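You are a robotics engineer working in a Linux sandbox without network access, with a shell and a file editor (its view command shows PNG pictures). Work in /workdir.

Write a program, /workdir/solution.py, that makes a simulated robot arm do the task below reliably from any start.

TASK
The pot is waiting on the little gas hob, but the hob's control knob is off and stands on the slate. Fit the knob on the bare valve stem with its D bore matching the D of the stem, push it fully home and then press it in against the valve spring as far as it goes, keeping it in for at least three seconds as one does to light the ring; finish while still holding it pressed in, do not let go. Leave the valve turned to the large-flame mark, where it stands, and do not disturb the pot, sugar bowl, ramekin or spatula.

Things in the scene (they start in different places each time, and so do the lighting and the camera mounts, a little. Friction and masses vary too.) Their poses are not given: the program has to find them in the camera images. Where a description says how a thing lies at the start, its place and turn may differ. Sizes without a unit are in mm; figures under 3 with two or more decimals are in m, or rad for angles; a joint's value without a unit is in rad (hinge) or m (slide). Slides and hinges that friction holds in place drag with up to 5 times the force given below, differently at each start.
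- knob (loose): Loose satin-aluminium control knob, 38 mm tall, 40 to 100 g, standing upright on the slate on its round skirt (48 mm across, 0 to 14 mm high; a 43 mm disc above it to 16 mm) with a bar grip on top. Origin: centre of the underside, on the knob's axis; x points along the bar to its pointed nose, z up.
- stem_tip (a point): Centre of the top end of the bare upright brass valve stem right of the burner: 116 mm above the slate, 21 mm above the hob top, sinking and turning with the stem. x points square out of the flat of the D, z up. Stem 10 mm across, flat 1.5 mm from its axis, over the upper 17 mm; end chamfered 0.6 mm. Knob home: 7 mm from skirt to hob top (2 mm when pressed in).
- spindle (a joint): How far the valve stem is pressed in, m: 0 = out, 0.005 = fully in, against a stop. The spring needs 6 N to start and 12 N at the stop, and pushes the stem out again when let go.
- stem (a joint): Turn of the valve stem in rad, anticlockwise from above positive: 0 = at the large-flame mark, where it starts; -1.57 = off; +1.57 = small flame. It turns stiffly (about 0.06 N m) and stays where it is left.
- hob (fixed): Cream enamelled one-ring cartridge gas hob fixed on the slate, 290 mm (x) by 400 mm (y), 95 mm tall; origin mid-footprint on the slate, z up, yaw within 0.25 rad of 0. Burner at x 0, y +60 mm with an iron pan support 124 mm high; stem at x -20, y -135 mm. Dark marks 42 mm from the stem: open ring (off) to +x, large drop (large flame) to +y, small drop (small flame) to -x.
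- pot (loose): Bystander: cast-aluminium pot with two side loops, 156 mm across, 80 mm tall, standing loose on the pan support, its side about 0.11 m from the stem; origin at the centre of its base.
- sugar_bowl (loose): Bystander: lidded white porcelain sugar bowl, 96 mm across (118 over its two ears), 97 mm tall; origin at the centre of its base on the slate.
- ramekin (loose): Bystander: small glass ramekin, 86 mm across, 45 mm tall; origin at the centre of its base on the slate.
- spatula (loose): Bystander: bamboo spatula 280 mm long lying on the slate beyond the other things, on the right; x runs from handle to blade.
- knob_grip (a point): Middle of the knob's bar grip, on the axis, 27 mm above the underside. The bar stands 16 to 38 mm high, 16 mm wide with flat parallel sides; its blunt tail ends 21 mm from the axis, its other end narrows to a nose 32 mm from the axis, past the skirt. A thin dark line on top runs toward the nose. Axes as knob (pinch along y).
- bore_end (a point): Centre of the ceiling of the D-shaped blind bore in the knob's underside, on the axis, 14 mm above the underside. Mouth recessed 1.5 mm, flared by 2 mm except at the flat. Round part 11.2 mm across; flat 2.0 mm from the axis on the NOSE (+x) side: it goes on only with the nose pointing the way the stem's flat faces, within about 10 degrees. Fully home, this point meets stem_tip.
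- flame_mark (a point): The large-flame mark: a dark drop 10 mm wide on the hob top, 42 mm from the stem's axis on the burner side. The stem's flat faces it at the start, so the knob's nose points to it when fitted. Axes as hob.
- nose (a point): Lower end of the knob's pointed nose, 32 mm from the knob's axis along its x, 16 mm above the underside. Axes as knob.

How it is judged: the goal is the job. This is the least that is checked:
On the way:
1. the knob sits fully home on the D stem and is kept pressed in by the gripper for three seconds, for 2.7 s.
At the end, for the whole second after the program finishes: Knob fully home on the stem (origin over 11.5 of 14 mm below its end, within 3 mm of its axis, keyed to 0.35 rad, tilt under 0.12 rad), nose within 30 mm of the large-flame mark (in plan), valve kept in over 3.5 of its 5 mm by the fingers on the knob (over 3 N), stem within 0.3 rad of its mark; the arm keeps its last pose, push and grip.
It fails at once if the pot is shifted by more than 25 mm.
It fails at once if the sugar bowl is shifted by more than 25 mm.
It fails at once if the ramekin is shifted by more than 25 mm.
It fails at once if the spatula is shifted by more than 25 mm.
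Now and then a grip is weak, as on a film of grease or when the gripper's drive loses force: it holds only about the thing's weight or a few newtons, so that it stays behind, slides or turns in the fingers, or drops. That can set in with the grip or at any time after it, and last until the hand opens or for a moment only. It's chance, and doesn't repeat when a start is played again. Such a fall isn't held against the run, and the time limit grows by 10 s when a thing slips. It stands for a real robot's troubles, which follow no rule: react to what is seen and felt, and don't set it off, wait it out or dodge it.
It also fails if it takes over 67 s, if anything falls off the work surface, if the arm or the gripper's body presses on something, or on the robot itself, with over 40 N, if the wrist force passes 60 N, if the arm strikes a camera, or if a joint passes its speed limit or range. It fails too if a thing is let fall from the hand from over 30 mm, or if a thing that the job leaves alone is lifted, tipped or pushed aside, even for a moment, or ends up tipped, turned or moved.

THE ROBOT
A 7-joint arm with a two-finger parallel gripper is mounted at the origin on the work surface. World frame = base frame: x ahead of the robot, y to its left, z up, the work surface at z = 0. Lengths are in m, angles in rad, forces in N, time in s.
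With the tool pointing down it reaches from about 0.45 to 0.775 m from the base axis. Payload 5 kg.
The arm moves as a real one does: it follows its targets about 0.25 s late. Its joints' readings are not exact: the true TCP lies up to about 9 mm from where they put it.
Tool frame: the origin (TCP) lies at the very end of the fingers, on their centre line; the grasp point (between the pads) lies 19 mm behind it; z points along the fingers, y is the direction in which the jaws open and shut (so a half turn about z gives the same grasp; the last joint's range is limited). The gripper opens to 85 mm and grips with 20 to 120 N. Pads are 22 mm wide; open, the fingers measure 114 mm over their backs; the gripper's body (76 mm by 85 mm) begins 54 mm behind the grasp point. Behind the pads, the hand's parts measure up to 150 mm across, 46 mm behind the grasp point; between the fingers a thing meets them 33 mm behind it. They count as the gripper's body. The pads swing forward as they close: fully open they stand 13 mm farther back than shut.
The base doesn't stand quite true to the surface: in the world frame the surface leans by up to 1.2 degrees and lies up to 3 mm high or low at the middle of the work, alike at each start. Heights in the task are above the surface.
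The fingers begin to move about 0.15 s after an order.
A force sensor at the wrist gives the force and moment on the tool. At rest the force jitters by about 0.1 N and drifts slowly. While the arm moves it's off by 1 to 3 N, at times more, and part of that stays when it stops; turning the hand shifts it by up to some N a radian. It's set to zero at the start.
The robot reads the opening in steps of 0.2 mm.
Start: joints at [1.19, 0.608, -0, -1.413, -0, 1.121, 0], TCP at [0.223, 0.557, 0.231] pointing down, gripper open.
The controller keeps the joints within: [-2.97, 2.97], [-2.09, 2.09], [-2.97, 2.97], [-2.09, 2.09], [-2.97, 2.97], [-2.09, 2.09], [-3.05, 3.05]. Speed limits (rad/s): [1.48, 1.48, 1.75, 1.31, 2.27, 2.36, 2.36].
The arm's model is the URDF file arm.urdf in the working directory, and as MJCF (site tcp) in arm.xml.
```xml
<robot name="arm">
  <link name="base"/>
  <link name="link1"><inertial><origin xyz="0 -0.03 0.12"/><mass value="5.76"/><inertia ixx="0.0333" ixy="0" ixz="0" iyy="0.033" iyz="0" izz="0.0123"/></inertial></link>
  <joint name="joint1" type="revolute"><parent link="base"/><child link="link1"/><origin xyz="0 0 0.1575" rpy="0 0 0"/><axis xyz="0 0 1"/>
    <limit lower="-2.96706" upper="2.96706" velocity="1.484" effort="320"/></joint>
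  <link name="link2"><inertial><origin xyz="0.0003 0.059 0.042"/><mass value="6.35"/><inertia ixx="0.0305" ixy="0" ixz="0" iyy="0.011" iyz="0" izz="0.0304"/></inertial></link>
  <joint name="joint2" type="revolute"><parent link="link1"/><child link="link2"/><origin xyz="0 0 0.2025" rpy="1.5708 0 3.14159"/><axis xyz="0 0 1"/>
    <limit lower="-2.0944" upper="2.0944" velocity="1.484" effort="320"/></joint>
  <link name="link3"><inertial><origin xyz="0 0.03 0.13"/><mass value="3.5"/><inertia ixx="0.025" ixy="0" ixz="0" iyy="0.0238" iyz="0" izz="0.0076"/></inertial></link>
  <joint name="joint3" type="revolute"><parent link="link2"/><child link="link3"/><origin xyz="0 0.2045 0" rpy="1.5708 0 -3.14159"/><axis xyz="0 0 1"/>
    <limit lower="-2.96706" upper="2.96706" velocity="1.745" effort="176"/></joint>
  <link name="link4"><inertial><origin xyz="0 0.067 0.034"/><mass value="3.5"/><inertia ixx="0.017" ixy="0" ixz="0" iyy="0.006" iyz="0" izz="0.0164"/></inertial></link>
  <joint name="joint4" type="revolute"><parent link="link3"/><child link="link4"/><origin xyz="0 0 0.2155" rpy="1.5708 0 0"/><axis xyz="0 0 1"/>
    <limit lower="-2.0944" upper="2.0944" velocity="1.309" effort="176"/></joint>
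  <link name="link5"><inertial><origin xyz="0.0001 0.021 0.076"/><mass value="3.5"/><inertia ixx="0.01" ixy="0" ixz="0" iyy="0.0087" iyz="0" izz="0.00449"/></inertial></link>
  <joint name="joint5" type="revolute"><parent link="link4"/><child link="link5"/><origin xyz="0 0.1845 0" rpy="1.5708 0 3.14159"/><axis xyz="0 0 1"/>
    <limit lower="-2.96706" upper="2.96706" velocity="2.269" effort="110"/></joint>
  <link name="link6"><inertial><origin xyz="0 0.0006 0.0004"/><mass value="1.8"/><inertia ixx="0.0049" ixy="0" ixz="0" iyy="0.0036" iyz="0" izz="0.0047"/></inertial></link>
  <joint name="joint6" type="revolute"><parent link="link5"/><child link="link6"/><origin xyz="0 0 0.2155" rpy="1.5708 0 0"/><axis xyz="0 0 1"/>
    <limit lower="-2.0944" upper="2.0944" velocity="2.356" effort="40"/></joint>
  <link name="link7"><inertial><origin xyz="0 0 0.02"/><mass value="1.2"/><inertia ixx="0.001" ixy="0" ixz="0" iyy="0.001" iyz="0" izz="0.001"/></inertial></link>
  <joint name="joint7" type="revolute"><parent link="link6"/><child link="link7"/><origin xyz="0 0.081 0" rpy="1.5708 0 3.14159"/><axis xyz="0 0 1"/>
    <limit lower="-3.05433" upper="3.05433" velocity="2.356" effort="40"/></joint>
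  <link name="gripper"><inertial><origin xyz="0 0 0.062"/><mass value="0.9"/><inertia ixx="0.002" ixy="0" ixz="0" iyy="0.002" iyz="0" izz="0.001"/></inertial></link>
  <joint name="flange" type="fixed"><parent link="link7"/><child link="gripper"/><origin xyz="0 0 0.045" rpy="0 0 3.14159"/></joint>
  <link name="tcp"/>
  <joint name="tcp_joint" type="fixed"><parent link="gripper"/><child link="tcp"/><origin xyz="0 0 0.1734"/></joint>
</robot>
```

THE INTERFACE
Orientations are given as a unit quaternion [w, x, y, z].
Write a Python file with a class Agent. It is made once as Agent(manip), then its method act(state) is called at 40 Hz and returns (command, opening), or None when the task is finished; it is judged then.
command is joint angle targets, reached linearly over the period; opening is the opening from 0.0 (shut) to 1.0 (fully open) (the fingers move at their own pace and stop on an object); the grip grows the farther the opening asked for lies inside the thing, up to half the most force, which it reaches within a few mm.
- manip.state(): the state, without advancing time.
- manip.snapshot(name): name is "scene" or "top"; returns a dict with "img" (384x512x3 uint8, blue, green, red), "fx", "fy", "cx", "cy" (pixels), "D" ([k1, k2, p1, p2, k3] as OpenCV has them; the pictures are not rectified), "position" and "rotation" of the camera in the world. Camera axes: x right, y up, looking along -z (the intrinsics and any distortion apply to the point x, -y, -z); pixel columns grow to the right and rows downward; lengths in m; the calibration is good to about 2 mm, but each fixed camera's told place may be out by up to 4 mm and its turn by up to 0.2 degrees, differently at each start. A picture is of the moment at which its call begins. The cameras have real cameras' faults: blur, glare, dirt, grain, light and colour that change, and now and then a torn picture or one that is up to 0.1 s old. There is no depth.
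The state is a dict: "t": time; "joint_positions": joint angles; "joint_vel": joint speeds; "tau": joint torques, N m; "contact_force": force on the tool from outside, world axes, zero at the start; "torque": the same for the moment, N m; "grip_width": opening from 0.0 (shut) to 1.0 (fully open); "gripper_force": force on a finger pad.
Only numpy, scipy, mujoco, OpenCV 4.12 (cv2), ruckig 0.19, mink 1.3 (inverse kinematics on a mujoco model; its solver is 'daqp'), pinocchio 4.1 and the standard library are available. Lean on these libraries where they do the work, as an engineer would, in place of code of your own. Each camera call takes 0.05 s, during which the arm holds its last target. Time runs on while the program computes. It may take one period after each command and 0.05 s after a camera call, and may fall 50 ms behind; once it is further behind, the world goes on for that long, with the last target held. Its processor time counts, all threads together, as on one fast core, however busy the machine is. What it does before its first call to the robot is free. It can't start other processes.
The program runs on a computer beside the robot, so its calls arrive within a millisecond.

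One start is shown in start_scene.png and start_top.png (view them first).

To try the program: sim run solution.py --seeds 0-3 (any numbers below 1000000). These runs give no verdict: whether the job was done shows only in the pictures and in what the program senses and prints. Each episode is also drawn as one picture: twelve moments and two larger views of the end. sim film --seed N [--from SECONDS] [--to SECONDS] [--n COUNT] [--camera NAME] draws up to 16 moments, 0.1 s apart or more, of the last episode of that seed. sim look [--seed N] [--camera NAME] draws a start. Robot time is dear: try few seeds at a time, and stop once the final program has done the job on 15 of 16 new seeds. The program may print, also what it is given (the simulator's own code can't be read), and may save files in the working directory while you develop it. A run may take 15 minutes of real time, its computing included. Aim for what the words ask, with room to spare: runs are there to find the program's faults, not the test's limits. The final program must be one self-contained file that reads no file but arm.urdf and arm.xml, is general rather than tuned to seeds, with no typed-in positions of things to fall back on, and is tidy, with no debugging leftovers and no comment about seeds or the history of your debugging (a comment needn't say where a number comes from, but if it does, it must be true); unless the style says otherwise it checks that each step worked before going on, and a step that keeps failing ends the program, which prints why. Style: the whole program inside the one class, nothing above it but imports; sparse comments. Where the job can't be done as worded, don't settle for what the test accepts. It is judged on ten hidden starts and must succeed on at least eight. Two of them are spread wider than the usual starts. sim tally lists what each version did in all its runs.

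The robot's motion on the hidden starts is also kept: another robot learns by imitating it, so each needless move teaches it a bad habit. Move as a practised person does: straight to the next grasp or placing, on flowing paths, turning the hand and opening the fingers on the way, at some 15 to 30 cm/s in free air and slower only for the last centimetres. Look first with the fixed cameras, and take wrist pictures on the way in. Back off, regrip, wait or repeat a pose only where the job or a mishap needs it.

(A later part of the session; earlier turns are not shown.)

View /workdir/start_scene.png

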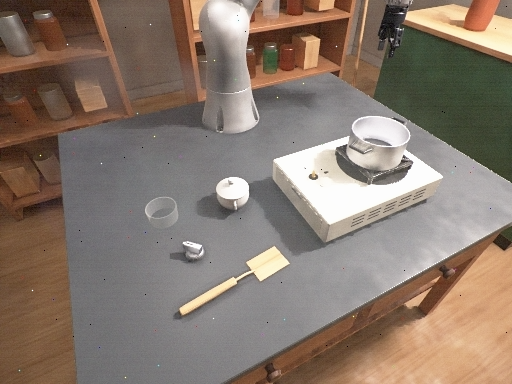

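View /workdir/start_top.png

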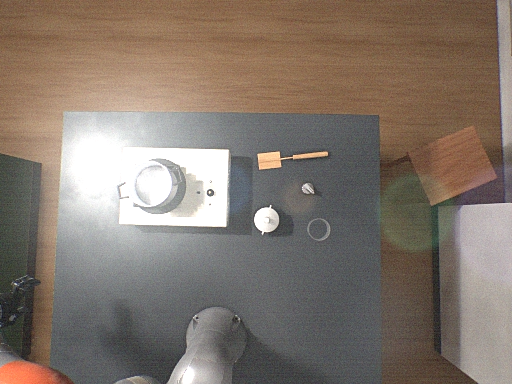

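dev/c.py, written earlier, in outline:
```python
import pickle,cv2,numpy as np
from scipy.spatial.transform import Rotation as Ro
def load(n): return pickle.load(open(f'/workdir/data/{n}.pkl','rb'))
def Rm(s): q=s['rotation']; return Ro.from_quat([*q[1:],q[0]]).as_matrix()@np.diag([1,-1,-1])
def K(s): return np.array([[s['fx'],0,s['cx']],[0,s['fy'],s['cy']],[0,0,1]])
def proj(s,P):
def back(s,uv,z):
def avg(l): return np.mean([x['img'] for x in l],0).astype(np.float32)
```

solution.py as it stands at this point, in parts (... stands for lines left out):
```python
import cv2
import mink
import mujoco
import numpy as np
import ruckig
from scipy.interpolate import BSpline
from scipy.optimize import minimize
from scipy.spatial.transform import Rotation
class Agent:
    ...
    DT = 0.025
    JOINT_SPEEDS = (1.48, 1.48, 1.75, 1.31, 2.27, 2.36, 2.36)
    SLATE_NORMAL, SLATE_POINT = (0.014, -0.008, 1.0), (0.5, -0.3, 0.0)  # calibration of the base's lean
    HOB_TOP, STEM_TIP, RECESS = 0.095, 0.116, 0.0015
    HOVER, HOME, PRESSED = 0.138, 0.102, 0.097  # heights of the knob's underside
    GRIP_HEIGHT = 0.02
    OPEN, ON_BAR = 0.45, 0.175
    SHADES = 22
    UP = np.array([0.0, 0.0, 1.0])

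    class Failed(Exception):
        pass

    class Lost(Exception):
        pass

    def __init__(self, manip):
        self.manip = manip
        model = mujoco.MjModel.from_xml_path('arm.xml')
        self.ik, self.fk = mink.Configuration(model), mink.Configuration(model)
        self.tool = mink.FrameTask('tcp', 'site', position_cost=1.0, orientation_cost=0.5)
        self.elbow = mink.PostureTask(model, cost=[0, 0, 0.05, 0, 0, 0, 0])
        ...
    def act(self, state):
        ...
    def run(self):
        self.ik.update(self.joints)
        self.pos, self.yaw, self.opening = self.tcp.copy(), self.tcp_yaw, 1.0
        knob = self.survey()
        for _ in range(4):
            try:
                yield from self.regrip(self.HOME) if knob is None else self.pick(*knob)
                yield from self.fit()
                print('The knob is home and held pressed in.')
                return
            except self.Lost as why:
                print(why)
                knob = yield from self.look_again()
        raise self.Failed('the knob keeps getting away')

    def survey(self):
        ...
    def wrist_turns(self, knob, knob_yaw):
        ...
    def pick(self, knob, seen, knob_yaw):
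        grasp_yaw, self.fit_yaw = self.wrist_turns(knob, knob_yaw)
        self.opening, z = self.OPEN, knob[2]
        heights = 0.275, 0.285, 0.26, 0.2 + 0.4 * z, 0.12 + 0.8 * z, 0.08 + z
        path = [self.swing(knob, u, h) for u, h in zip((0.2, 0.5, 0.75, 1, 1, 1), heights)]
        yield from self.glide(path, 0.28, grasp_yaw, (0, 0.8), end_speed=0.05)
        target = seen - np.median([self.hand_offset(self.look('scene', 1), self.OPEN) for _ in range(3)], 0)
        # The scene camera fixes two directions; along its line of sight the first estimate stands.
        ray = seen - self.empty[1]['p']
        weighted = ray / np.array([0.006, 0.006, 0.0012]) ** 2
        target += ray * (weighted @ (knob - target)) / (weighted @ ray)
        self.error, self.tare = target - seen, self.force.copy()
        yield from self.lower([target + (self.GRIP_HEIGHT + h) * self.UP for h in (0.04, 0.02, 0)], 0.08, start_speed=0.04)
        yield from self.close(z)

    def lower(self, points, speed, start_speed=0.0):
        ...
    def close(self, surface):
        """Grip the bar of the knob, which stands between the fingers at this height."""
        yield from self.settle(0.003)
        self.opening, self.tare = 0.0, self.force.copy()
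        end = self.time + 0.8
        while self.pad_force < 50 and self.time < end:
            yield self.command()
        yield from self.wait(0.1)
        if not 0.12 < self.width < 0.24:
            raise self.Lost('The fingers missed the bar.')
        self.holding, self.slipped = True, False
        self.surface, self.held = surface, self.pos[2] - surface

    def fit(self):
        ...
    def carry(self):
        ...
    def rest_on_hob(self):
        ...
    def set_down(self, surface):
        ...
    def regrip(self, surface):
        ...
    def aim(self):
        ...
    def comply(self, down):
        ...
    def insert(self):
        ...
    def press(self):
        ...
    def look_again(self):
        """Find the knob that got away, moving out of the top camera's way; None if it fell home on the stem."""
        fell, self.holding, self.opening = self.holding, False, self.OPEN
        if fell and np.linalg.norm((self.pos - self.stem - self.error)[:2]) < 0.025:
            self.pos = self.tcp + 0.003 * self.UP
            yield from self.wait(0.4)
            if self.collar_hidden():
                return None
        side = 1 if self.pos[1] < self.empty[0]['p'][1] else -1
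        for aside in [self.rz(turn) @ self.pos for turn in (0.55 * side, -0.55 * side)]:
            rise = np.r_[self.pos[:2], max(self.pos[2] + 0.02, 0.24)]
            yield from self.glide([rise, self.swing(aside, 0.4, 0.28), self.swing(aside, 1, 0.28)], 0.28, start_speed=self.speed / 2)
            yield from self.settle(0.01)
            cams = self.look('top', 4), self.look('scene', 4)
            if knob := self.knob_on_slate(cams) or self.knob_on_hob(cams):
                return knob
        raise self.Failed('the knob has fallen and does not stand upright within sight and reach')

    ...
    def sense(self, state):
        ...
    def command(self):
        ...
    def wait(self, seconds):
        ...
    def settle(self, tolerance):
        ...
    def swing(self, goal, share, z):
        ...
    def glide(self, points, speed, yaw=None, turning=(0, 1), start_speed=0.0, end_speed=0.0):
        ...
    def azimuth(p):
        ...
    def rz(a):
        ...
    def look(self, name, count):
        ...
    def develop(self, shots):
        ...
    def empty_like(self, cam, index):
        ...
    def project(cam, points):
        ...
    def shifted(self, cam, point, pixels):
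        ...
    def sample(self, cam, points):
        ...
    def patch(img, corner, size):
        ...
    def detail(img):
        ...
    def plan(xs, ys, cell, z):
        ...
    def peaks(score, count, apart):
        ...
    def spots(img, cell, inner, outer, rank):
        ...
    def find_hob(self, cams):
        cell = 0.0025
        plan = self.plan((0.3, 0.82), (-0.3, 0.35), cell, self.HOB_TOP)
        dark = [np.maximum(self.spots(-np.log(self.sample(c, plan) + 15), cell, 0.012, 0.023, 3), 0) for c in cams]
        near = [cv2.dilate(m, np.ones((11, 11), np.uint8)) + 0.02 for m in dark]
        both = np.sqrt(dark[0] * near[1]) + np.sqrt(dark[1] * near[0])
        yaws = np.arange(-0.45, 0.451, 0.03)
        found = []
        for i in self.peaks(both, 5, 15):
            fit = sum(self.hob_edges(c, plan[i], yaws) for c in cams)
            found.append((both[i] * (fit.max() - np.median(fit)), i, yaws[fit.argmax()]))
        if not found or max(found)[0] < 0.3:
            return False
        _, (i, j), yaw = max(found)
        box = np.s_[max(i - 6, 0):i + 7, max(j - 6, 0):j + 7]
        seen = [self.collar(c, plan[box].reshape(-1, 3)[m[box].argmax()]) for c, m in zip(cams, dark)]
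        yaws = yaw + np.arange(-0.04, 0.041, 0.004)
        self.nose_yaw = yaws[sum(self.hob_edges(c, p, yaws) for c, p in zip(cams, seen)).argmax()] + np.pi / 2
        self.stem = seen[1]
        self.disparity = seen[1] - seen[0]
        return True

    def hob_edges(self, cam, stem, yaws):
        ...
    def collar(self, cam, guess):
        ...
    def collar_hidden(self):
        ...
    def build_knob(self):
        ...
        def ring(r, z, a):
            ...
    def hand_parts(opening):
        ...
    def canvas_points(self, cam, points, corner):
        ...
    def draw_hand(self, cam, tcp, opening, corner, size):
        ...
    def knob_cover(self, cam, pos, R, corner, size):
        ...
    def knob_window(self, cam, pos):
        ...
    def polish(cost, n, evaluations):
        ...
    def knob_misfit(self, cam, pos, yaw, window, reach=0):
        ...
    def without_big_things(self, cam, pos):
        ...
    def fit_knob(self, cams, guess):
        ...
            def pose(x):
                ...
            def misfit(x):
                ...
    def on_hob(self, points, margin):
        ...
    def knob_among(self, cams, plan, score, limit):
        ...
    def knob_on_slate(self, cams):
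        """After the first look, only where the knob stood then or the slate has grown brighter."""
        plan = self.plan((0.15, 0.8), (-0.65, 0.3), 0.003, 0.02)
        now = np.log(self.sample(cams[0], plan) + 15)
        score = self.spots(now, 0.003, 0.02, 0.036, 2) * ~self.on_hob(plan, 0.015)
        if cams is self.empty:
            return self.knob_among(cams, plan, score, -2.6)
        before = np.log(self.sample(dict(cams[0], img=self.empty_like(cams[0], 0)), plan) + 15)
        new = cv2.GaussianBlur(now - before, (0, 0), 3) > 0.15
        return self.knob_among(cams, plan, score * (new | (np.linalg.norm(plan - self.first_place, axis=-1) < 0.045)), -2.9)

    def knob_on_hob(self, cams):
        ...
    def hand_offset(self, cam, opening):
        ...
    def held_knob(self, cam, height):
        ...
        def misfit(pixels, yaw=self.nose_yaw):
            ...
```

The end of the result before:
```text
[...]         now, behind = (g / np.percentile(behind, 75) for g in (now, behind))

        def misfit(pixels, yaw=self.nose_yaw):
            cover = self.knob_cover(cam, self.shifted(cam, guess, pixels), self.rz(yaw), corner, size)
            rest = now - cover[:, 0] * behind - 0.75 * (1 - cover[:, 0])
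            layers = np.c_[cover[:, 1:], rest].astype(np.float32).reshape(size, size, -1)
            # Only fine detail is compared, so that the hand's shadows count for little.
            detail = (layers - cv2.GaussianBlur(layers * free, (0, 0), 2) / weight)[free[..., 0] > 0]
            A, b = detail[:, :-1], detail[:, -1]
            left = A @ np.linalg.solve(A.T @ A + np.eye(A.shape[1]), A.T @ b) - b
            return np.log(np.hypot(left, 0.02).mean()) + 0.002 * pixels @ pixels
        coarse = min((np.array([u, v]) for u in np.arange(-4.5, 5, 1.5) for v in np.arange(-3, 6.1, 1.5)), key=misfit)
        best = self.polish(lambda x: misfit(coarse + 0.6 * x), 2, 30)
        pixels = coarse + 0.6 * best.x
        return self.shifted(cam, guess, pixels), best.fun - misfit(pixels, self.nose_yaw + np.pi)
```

```bash
cd /workdir; python - <<'E'
s=open('solution.py').read()
def rep(a,b):
    global s
    assert s.count(a)==1,(s.count(a),a)
    s=s.replace(a,b)
rep("np.ones((11, 11), np.uint8)) + 0.02","np.ones((15, 15), np.uint8)) + 0.02")
rep("np.s_[max(i - 6, 0):i + 7, max(j - 6, 0):j + 7]","np.s_[max(i - 8, 0):i + 9, max(j - 8, 0):j + 9]")
rep("plan, score, -2.6)","plan, score, -2.2)")
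rep('"""After the first look, only where the knob stood then or the slate has grown brighter."""','"""A bright round spot; on later looks it must be new, or where the knob first stood."""')
rep("""            yield from self.glide([rise, self.swing(aside, 0.4, 0.28), self.swing(aside, 1, 0.28)], 0.28, start_speed=self.speed / 2)
""","""            path = [rise, self.swing(aside, 0.4, 0.28), self.swing(aside, 1, 0.28)]
            yield from self.glide(path, 0.28, start_speed=self.speed / 2)
""")
rep("""        self.surface, self.held = surface, self.pos[2] - surface
""","""        self.surface = surface
        self.held = self.pos[2] - surface  # the TCP's height over the knob's underside
""")
rep("""        self.error, self.tare = target - seen, self.force.copy()
""","""        self.error = target - seen  # from the scene camera's coordinates to the arm's
        self.tare = self.force.copy()
""")
rep("""    class Failed(Exception):
        pass
""","""    class Failed(Exception):
        \"\"\"The job cannot go on.\"\"\"
""")
rep("""    class Lost(Exception):
        pass
""","""    class Lost(Exception):
        \"\"\"The knob has to be found and picked up again.\"\"\"
""")
rep("""                yield from self.regrip(self.HOME) if knob is None else self.pick(*knob)
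""","""                if knob is None:
                    yield from self.regrip(self.HOME)
                else:
                    yield from self.pick(*knob)
""")
open('solution.py','w').write(s)
E
cat > dev/t9.py <<'E'
import sys; sys.path[:0]=['dev','.']
from c import *; from solution import Agent
p=Agent(None)
for n in range(24):
    d=load(n); p.empty=[p.develop(d[c][2:6]) for c in('top','scene')]; ok=p.find_hob(p.empty); k=p.knob_on_slate(p.empty)
    print(n,ok,int(np.linalg.norm((p.stem-p.disparity-back(d['top'][0],ST[n],.095))[:2])*1e3),int(np.linalg.norm((k[0]-back(d['top'][0],KT[n],.02))[:2])*1e3),'%.2f %.2f'%(k[2],p.nose_surety),end=' | ')
E
OMP_NUM_THREADS=1 python dev/t9.py; echo; sim run solution.py --seeds 100-107
```

```text
0 True 3 5 6.00 1.22 | 1 True 1 4 1.79 0.78 | 2 True 1 3 2.95 0.76 | 3 True 4 2 1.61 0.95 | 4 True 3 8 3.95 0.69 | 5 True 4 3 0.87 0.79 | 6 True 1 7 4.72 0.78 | 7 True 4 5 5.67 0.60 | 8 True 3 3 1.04 0.53 | 9 True 2 5 5.55 0.58 | 10 True 2 6 4.50 0.83 | 11 True 1 6 1.65 0.83 | 12 True 0 3 4.31 1.02 | 13 True 2 3 3.36 0.26 | 14 True 3 4 2.83 0.67 | 15 True 2 3 0.41 0.43 | 16 True 1 8 3.34 0.43 | 17 True 1 6 4.93 1.03 | 18 True 5 3 0.49 0.30 | 19 True 2 4 1.30 0.95 | 20 True 5 5 0.04 0.46 | 21 True 3 4 0.04 1.01 | 22 True 3 1 -0.05 0.95 | 23 True 0 6 4.61 1.12 | 
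seed 100: ran (20.13 s, 0.23 s of it while the program computed)
  peaks (forces smoothed over 0.04 s; joint_speed as a share of its limit): {'wrist_N': 25.11, 'joint_speed': 0.57}
  printed:
    The knob is home and held pressed in.
seed 101: ran (22.49 s, 0.24 s of it while the program computed)
  peaks (forces smoothed over 0.04 s; joint_speed as a share of its limit): {'wrist_N': 23.32, 'joint_speed': 0.57}
  printed:
    The grip is weak.
    The knob is home and held pressed in.
seed 102: ran (19.99 s, 0.24 s of it while the program computed)
  peaks (forces smoothed over 0.04 s; joint_speed as a share of its limit): {'wrist_N': 25.89, 'joint_speed': 0.57}
  printed:
    The knob is home and held pressed in.
seed 103: ran (17.67 s, 0.24 s of it while the program computed)
  peaks (forces smoothed over 0.04 s; joint_speed as a share of its limit): {'wrist_N': 25.56, 'joint_speed': 0.34}
  printed:
    The knob is home and held pressed in.
seed 104: ran (18.76 s, 0.23 s of it while the program computed)
  peaks (forces smoothed over 0.04 s; joint_speed as a share of its limit): {'wrist_N': 26.86, 'joint_speed': 0.34}
  printed:
    The knob is home and held pressed in.
seed 105: ran (21.09 s, 0.24 s of it while the program computed)
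  peaks (forces smoothed over 0.04 s; joint_speed as a share of its limit): {'wrist_N': 23.84, 'joint_speed': 0.55}
  printed:
    The grip is weak.
    The knob is home and held pressed in.
seed 106: ran (19.53 s, 0.23 s of it while the program computed)
  peaks (forces smoothed over 0.04 s; joint_speed as a share of its limit): {'wrist_N': 23.88, 'joint_speed': 0.52}
  printed:
    The knob is home and held pressed in.
seed 107: ran (20.26 s, 0.23 s of it while the program computed)
  peaks (forces smoothed over 0.04 s; joint_speed as a share of its limit): {'wrist_N': 24.45, 'joint_speed': 0.34}
  printed:
    The knob is home and held pressed in.
seed 100 drawn, picture: /workdir/pics/film_66_100.png
seed 101 drawn, picture: /workdir/pics/film_66_101.png
seed 102 drawn, picture: /workdir/pics/film_66_102.png
seed 103 drawn, picture: /workdir/pics/film_66_103.png
seed 104 drawn, picture: /workdir/pics/film_66_104.png
seed 105 drawn, picture: /workdir/pics/film_66_105.png
seed 106 drawn, picture: /workdir/pics/film_66_106.png
seed 107 drawn, picture: /workdir/pics/film_66_107.png
8 run
```

```bash
cd /workdir; cat > dev/ends.py <<'E'
import sys,cv2,numpy as np
T=[];D=[]
for f in sys.argv[1:]:
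    im=cv2.imread(f); e=im[675:,600:]
    a=cv2.resize(im[:225,:300],None,fx=1,fy=1); b=im[450:675,900:]
    d=np.clip(128+2*(b.astype(int)-a),0,255).astype(np.uint8)
    z=cv2.resize(e[130:280,305:455],None,fx=3,fy=3,interpolation=cv2.INTER_CUBIC)
    cv2.putText(z,f[-7:-4],(5,25),0,.8,(0,255,255),2)
    T.append(np.vstack([z,cv2.resize(d[40:,30:270],(450,347),interpolation=cv2.INTER_CUBIC)]))
cv2.imwrite('dev/v.png',np.vstack([np.hstack(T[i:i+4]) for i in range(0,len(T),4)]))
E
python dev/ends.py pics/film_66_10?.png
```

View /workdir/dev/v.png

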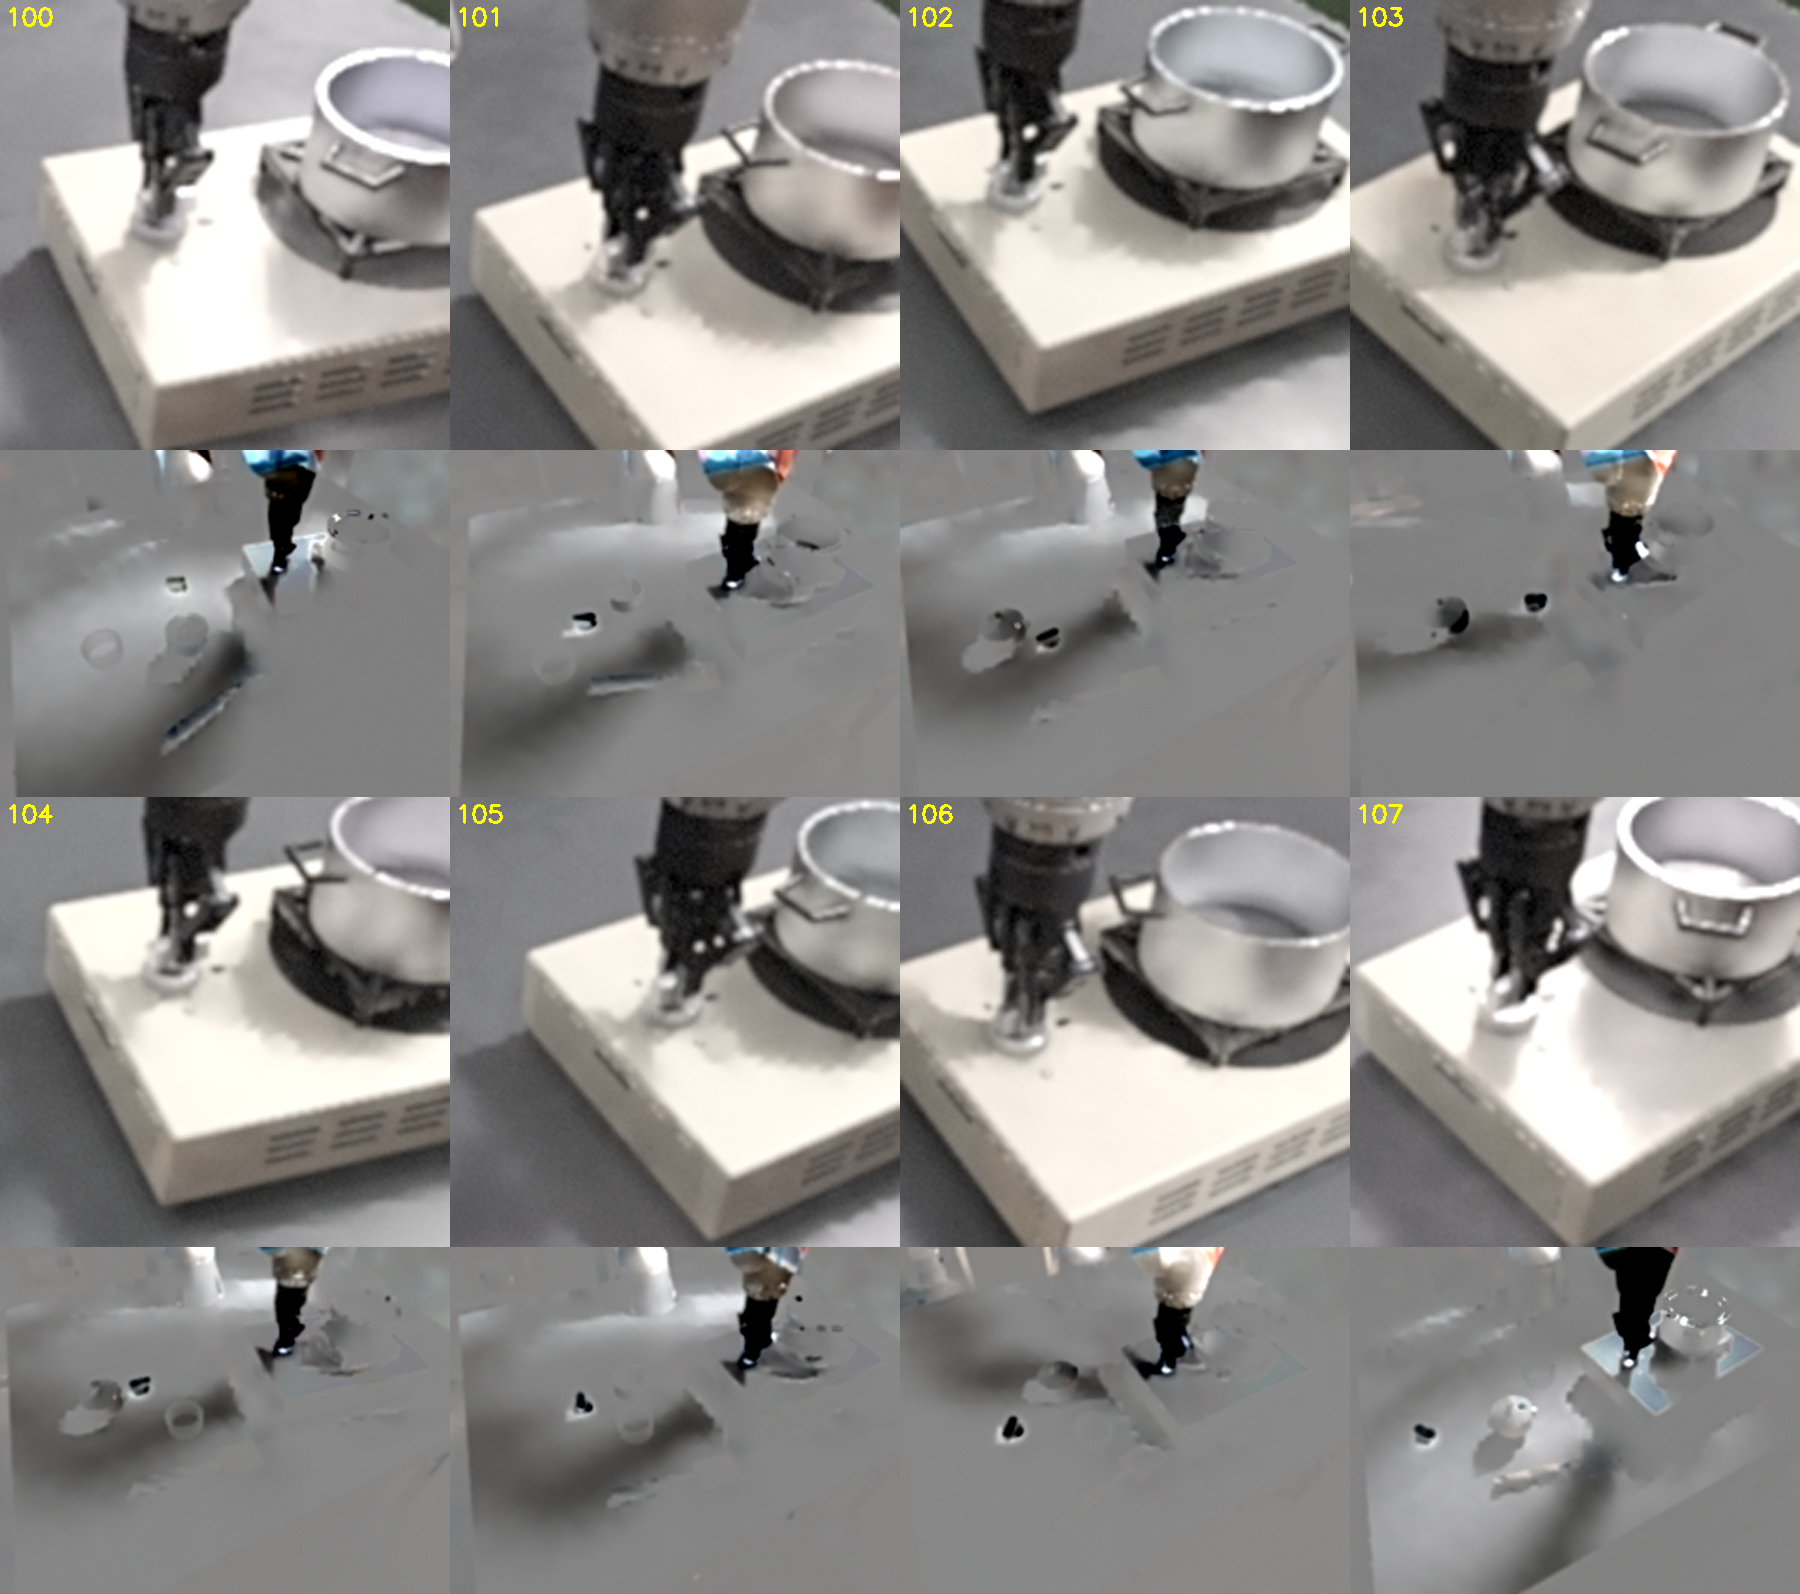

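```bash
cd /workdir; sim run solution.py --seeds 2000-2007 | grep -v drawn; python dev/ends.py pics/film_*_200?.png
```

View /workdir/dev/v.png

```text
seed 2000: ran (18.17 s, 0.25 s of it while the program computed)
  peaks (forces smoothed over 0.04 s; joint_speed as a share of its limit): {'wrist_N': 25.48, 'joint_speed': 0.34}
  printed:
    The knob is home and held pressed in.
seed 2001: ran (20.65 s, 0.25 s of it while the program computed)
  peaks (forces smoothed over 0.04 s; joint_speed as a share of its limit): {'wrist_N': 24.7, 'joint_speed': 0.58}
  printed:
    The knob is home and held pressed in.
seed 2002: ran (18.16 s, 0.26 s of it while the program computed)
  peaks (forces smoothed over 0.04 s; joint_speed as a share of its limit): {'wrist_N': 24.97, 'joint_speed': 0.38}
  printed:
    The knob is home and held pressed in.
seed 2003: ran (19.37 s, 0.24 s of it while the program computed)
  peaks (forces smoothed over 0.04 s; joint_speed as a share of its limit): {'wrist_N': 23.9, 'joint_speed': 0.49}
  printed:
    The knob is home and held pressed in.
seed 2004: ran (18.92 s, 0.24 s of it while the program computed)
  peaks (forces smoothed over 0.04 s; joint_speed as a share of its limit): {'wrist_N': 24.32, 'joint_speed': 0.52}
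  printed:
    The knob is home and held pressed in.
seed 2005: ran (20.87 s, 0.29 s of it while the program computed)
  peaks (forces smoothed over 0.04 s; joint_speed as a share of its limit): {'wrist_N': 23.75, 'joint_speed': 0.32}
  printed:
    The grip is weak.
    The knob is home and held pressed in.
seed 2006: ran (18.82 s, 0.24 s of it while the program computed)
  peaks (forces smoothed over 0.04 s; joint_speed as a share of its limit): {'wrist_N': 24.82, 'joint_speed': 0.58}
  printed:
    The knob is home and held pressed in.
seed 2007: ran (20.51 s, 0.23 s of it while the program computed)
  peaks (forces smoothed over 0.04 s; joint_speed as a share of its limit): {'wrist_N': 24.27, 'joint_speed': 0.4}
  printed:
    The knob is home and held pressed in.
8 run
```

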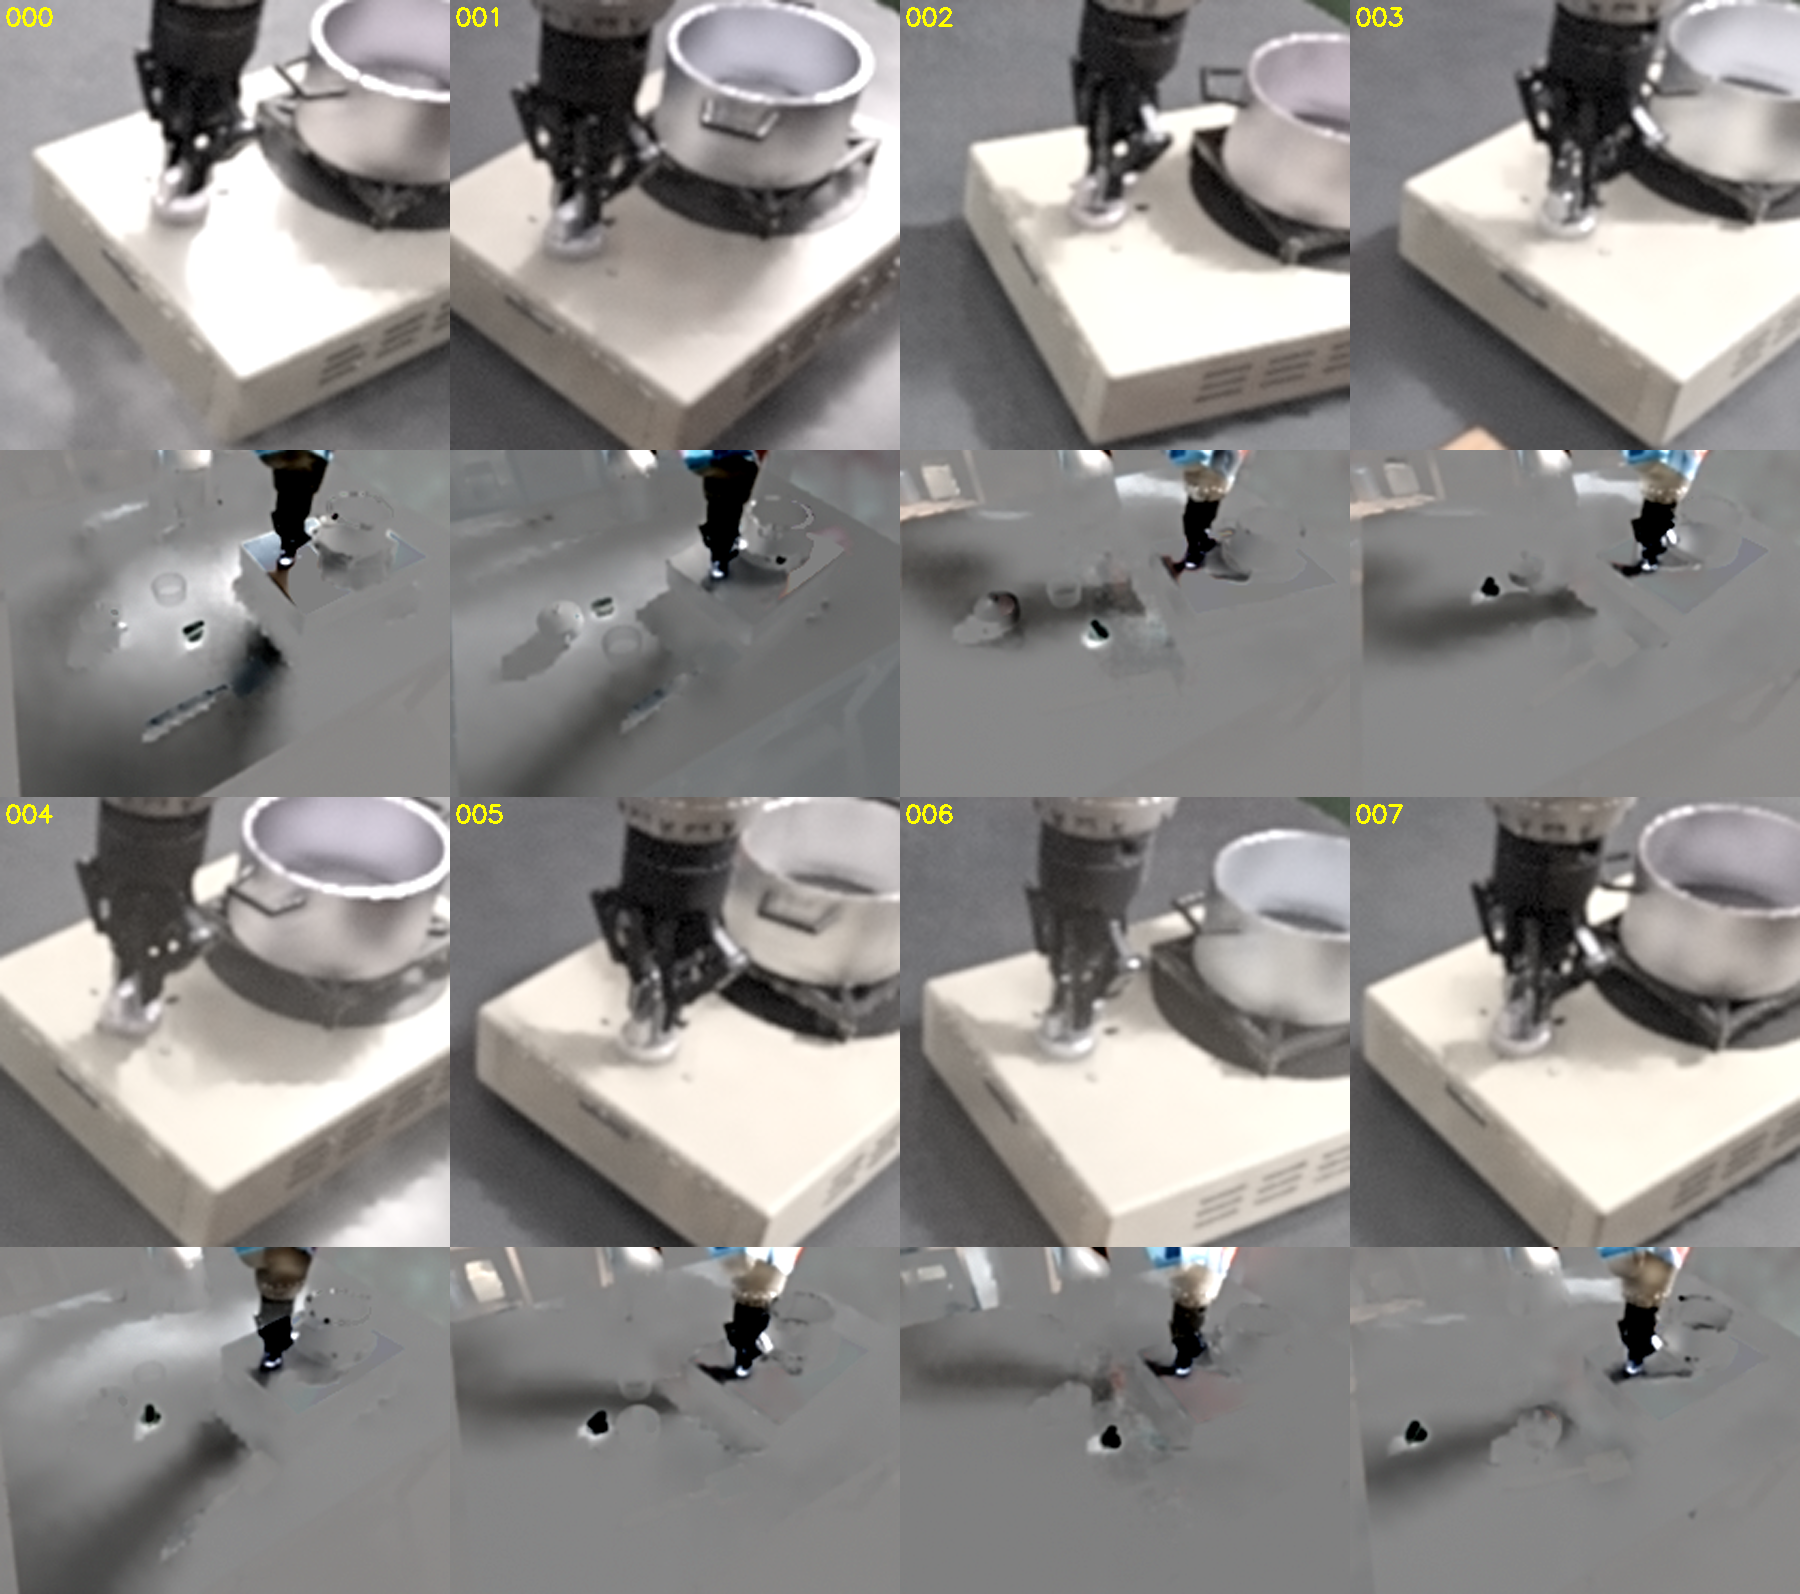

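```bash
cd /workdir; sim tally | tail -30; grep -niE "seed|debug|pickle|open\(" solution.py; rm -rf __pycache__
```

```text
version 1, dev/grab.py: 24 runs, on seeds 0-23; peak wrist force 0 N, highest fall 0 mm, largest shift of a thing to be left alone 0 mm
version 2, dev/exp1.py: 3 runs, on seeds 0-2; peak wrist force 34 N, highest fall 0 mm, largest shift of a thing to be left alone 0 mm
version 3, dev/logged.py: 4 runs, on seeds 0-3; peak wrist force 39 N, highest fall 0 mm, largest shift of a thing to be left alone 0 mm
version 4, dev/logged.py: 6 runs, on seeds 4-9; peak wrist force 27 N, highest fall 0 mm, largest shift of a thing to be left alone 0 mm
version 5, dev/logged.py: 6 runs, on seeds 10-15; peak wrist force 26 N, highest fall 0 mm, largest shift of a thing to be left alone 0 mm
version 6, dev/logged.py: 6 runs, on seeds 10-15; peak wrist force 46 N, highest fall 133 mm, largest shift of a thing to be left alone 0 mm
version 7, dev/logged.py: 6 runs, on seeds 10-15; peak wrist force 60 N, highest fall 11 mm, largest shift of a thing to be left alone 0 mm
version 8, dev/logged.py: 3 runs, on seeds 10,12-13; peak wrist force 28 N, highest fall 19 mm, largest shift of a thing to be left alone 0 mm
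version 9, solution.py as it stands: 16 runs, on seeds 100-107,2000-2007; peak wrist force 27 N, highest fall 0 mm, largest shift of a thing to be left alone 0 mm
```

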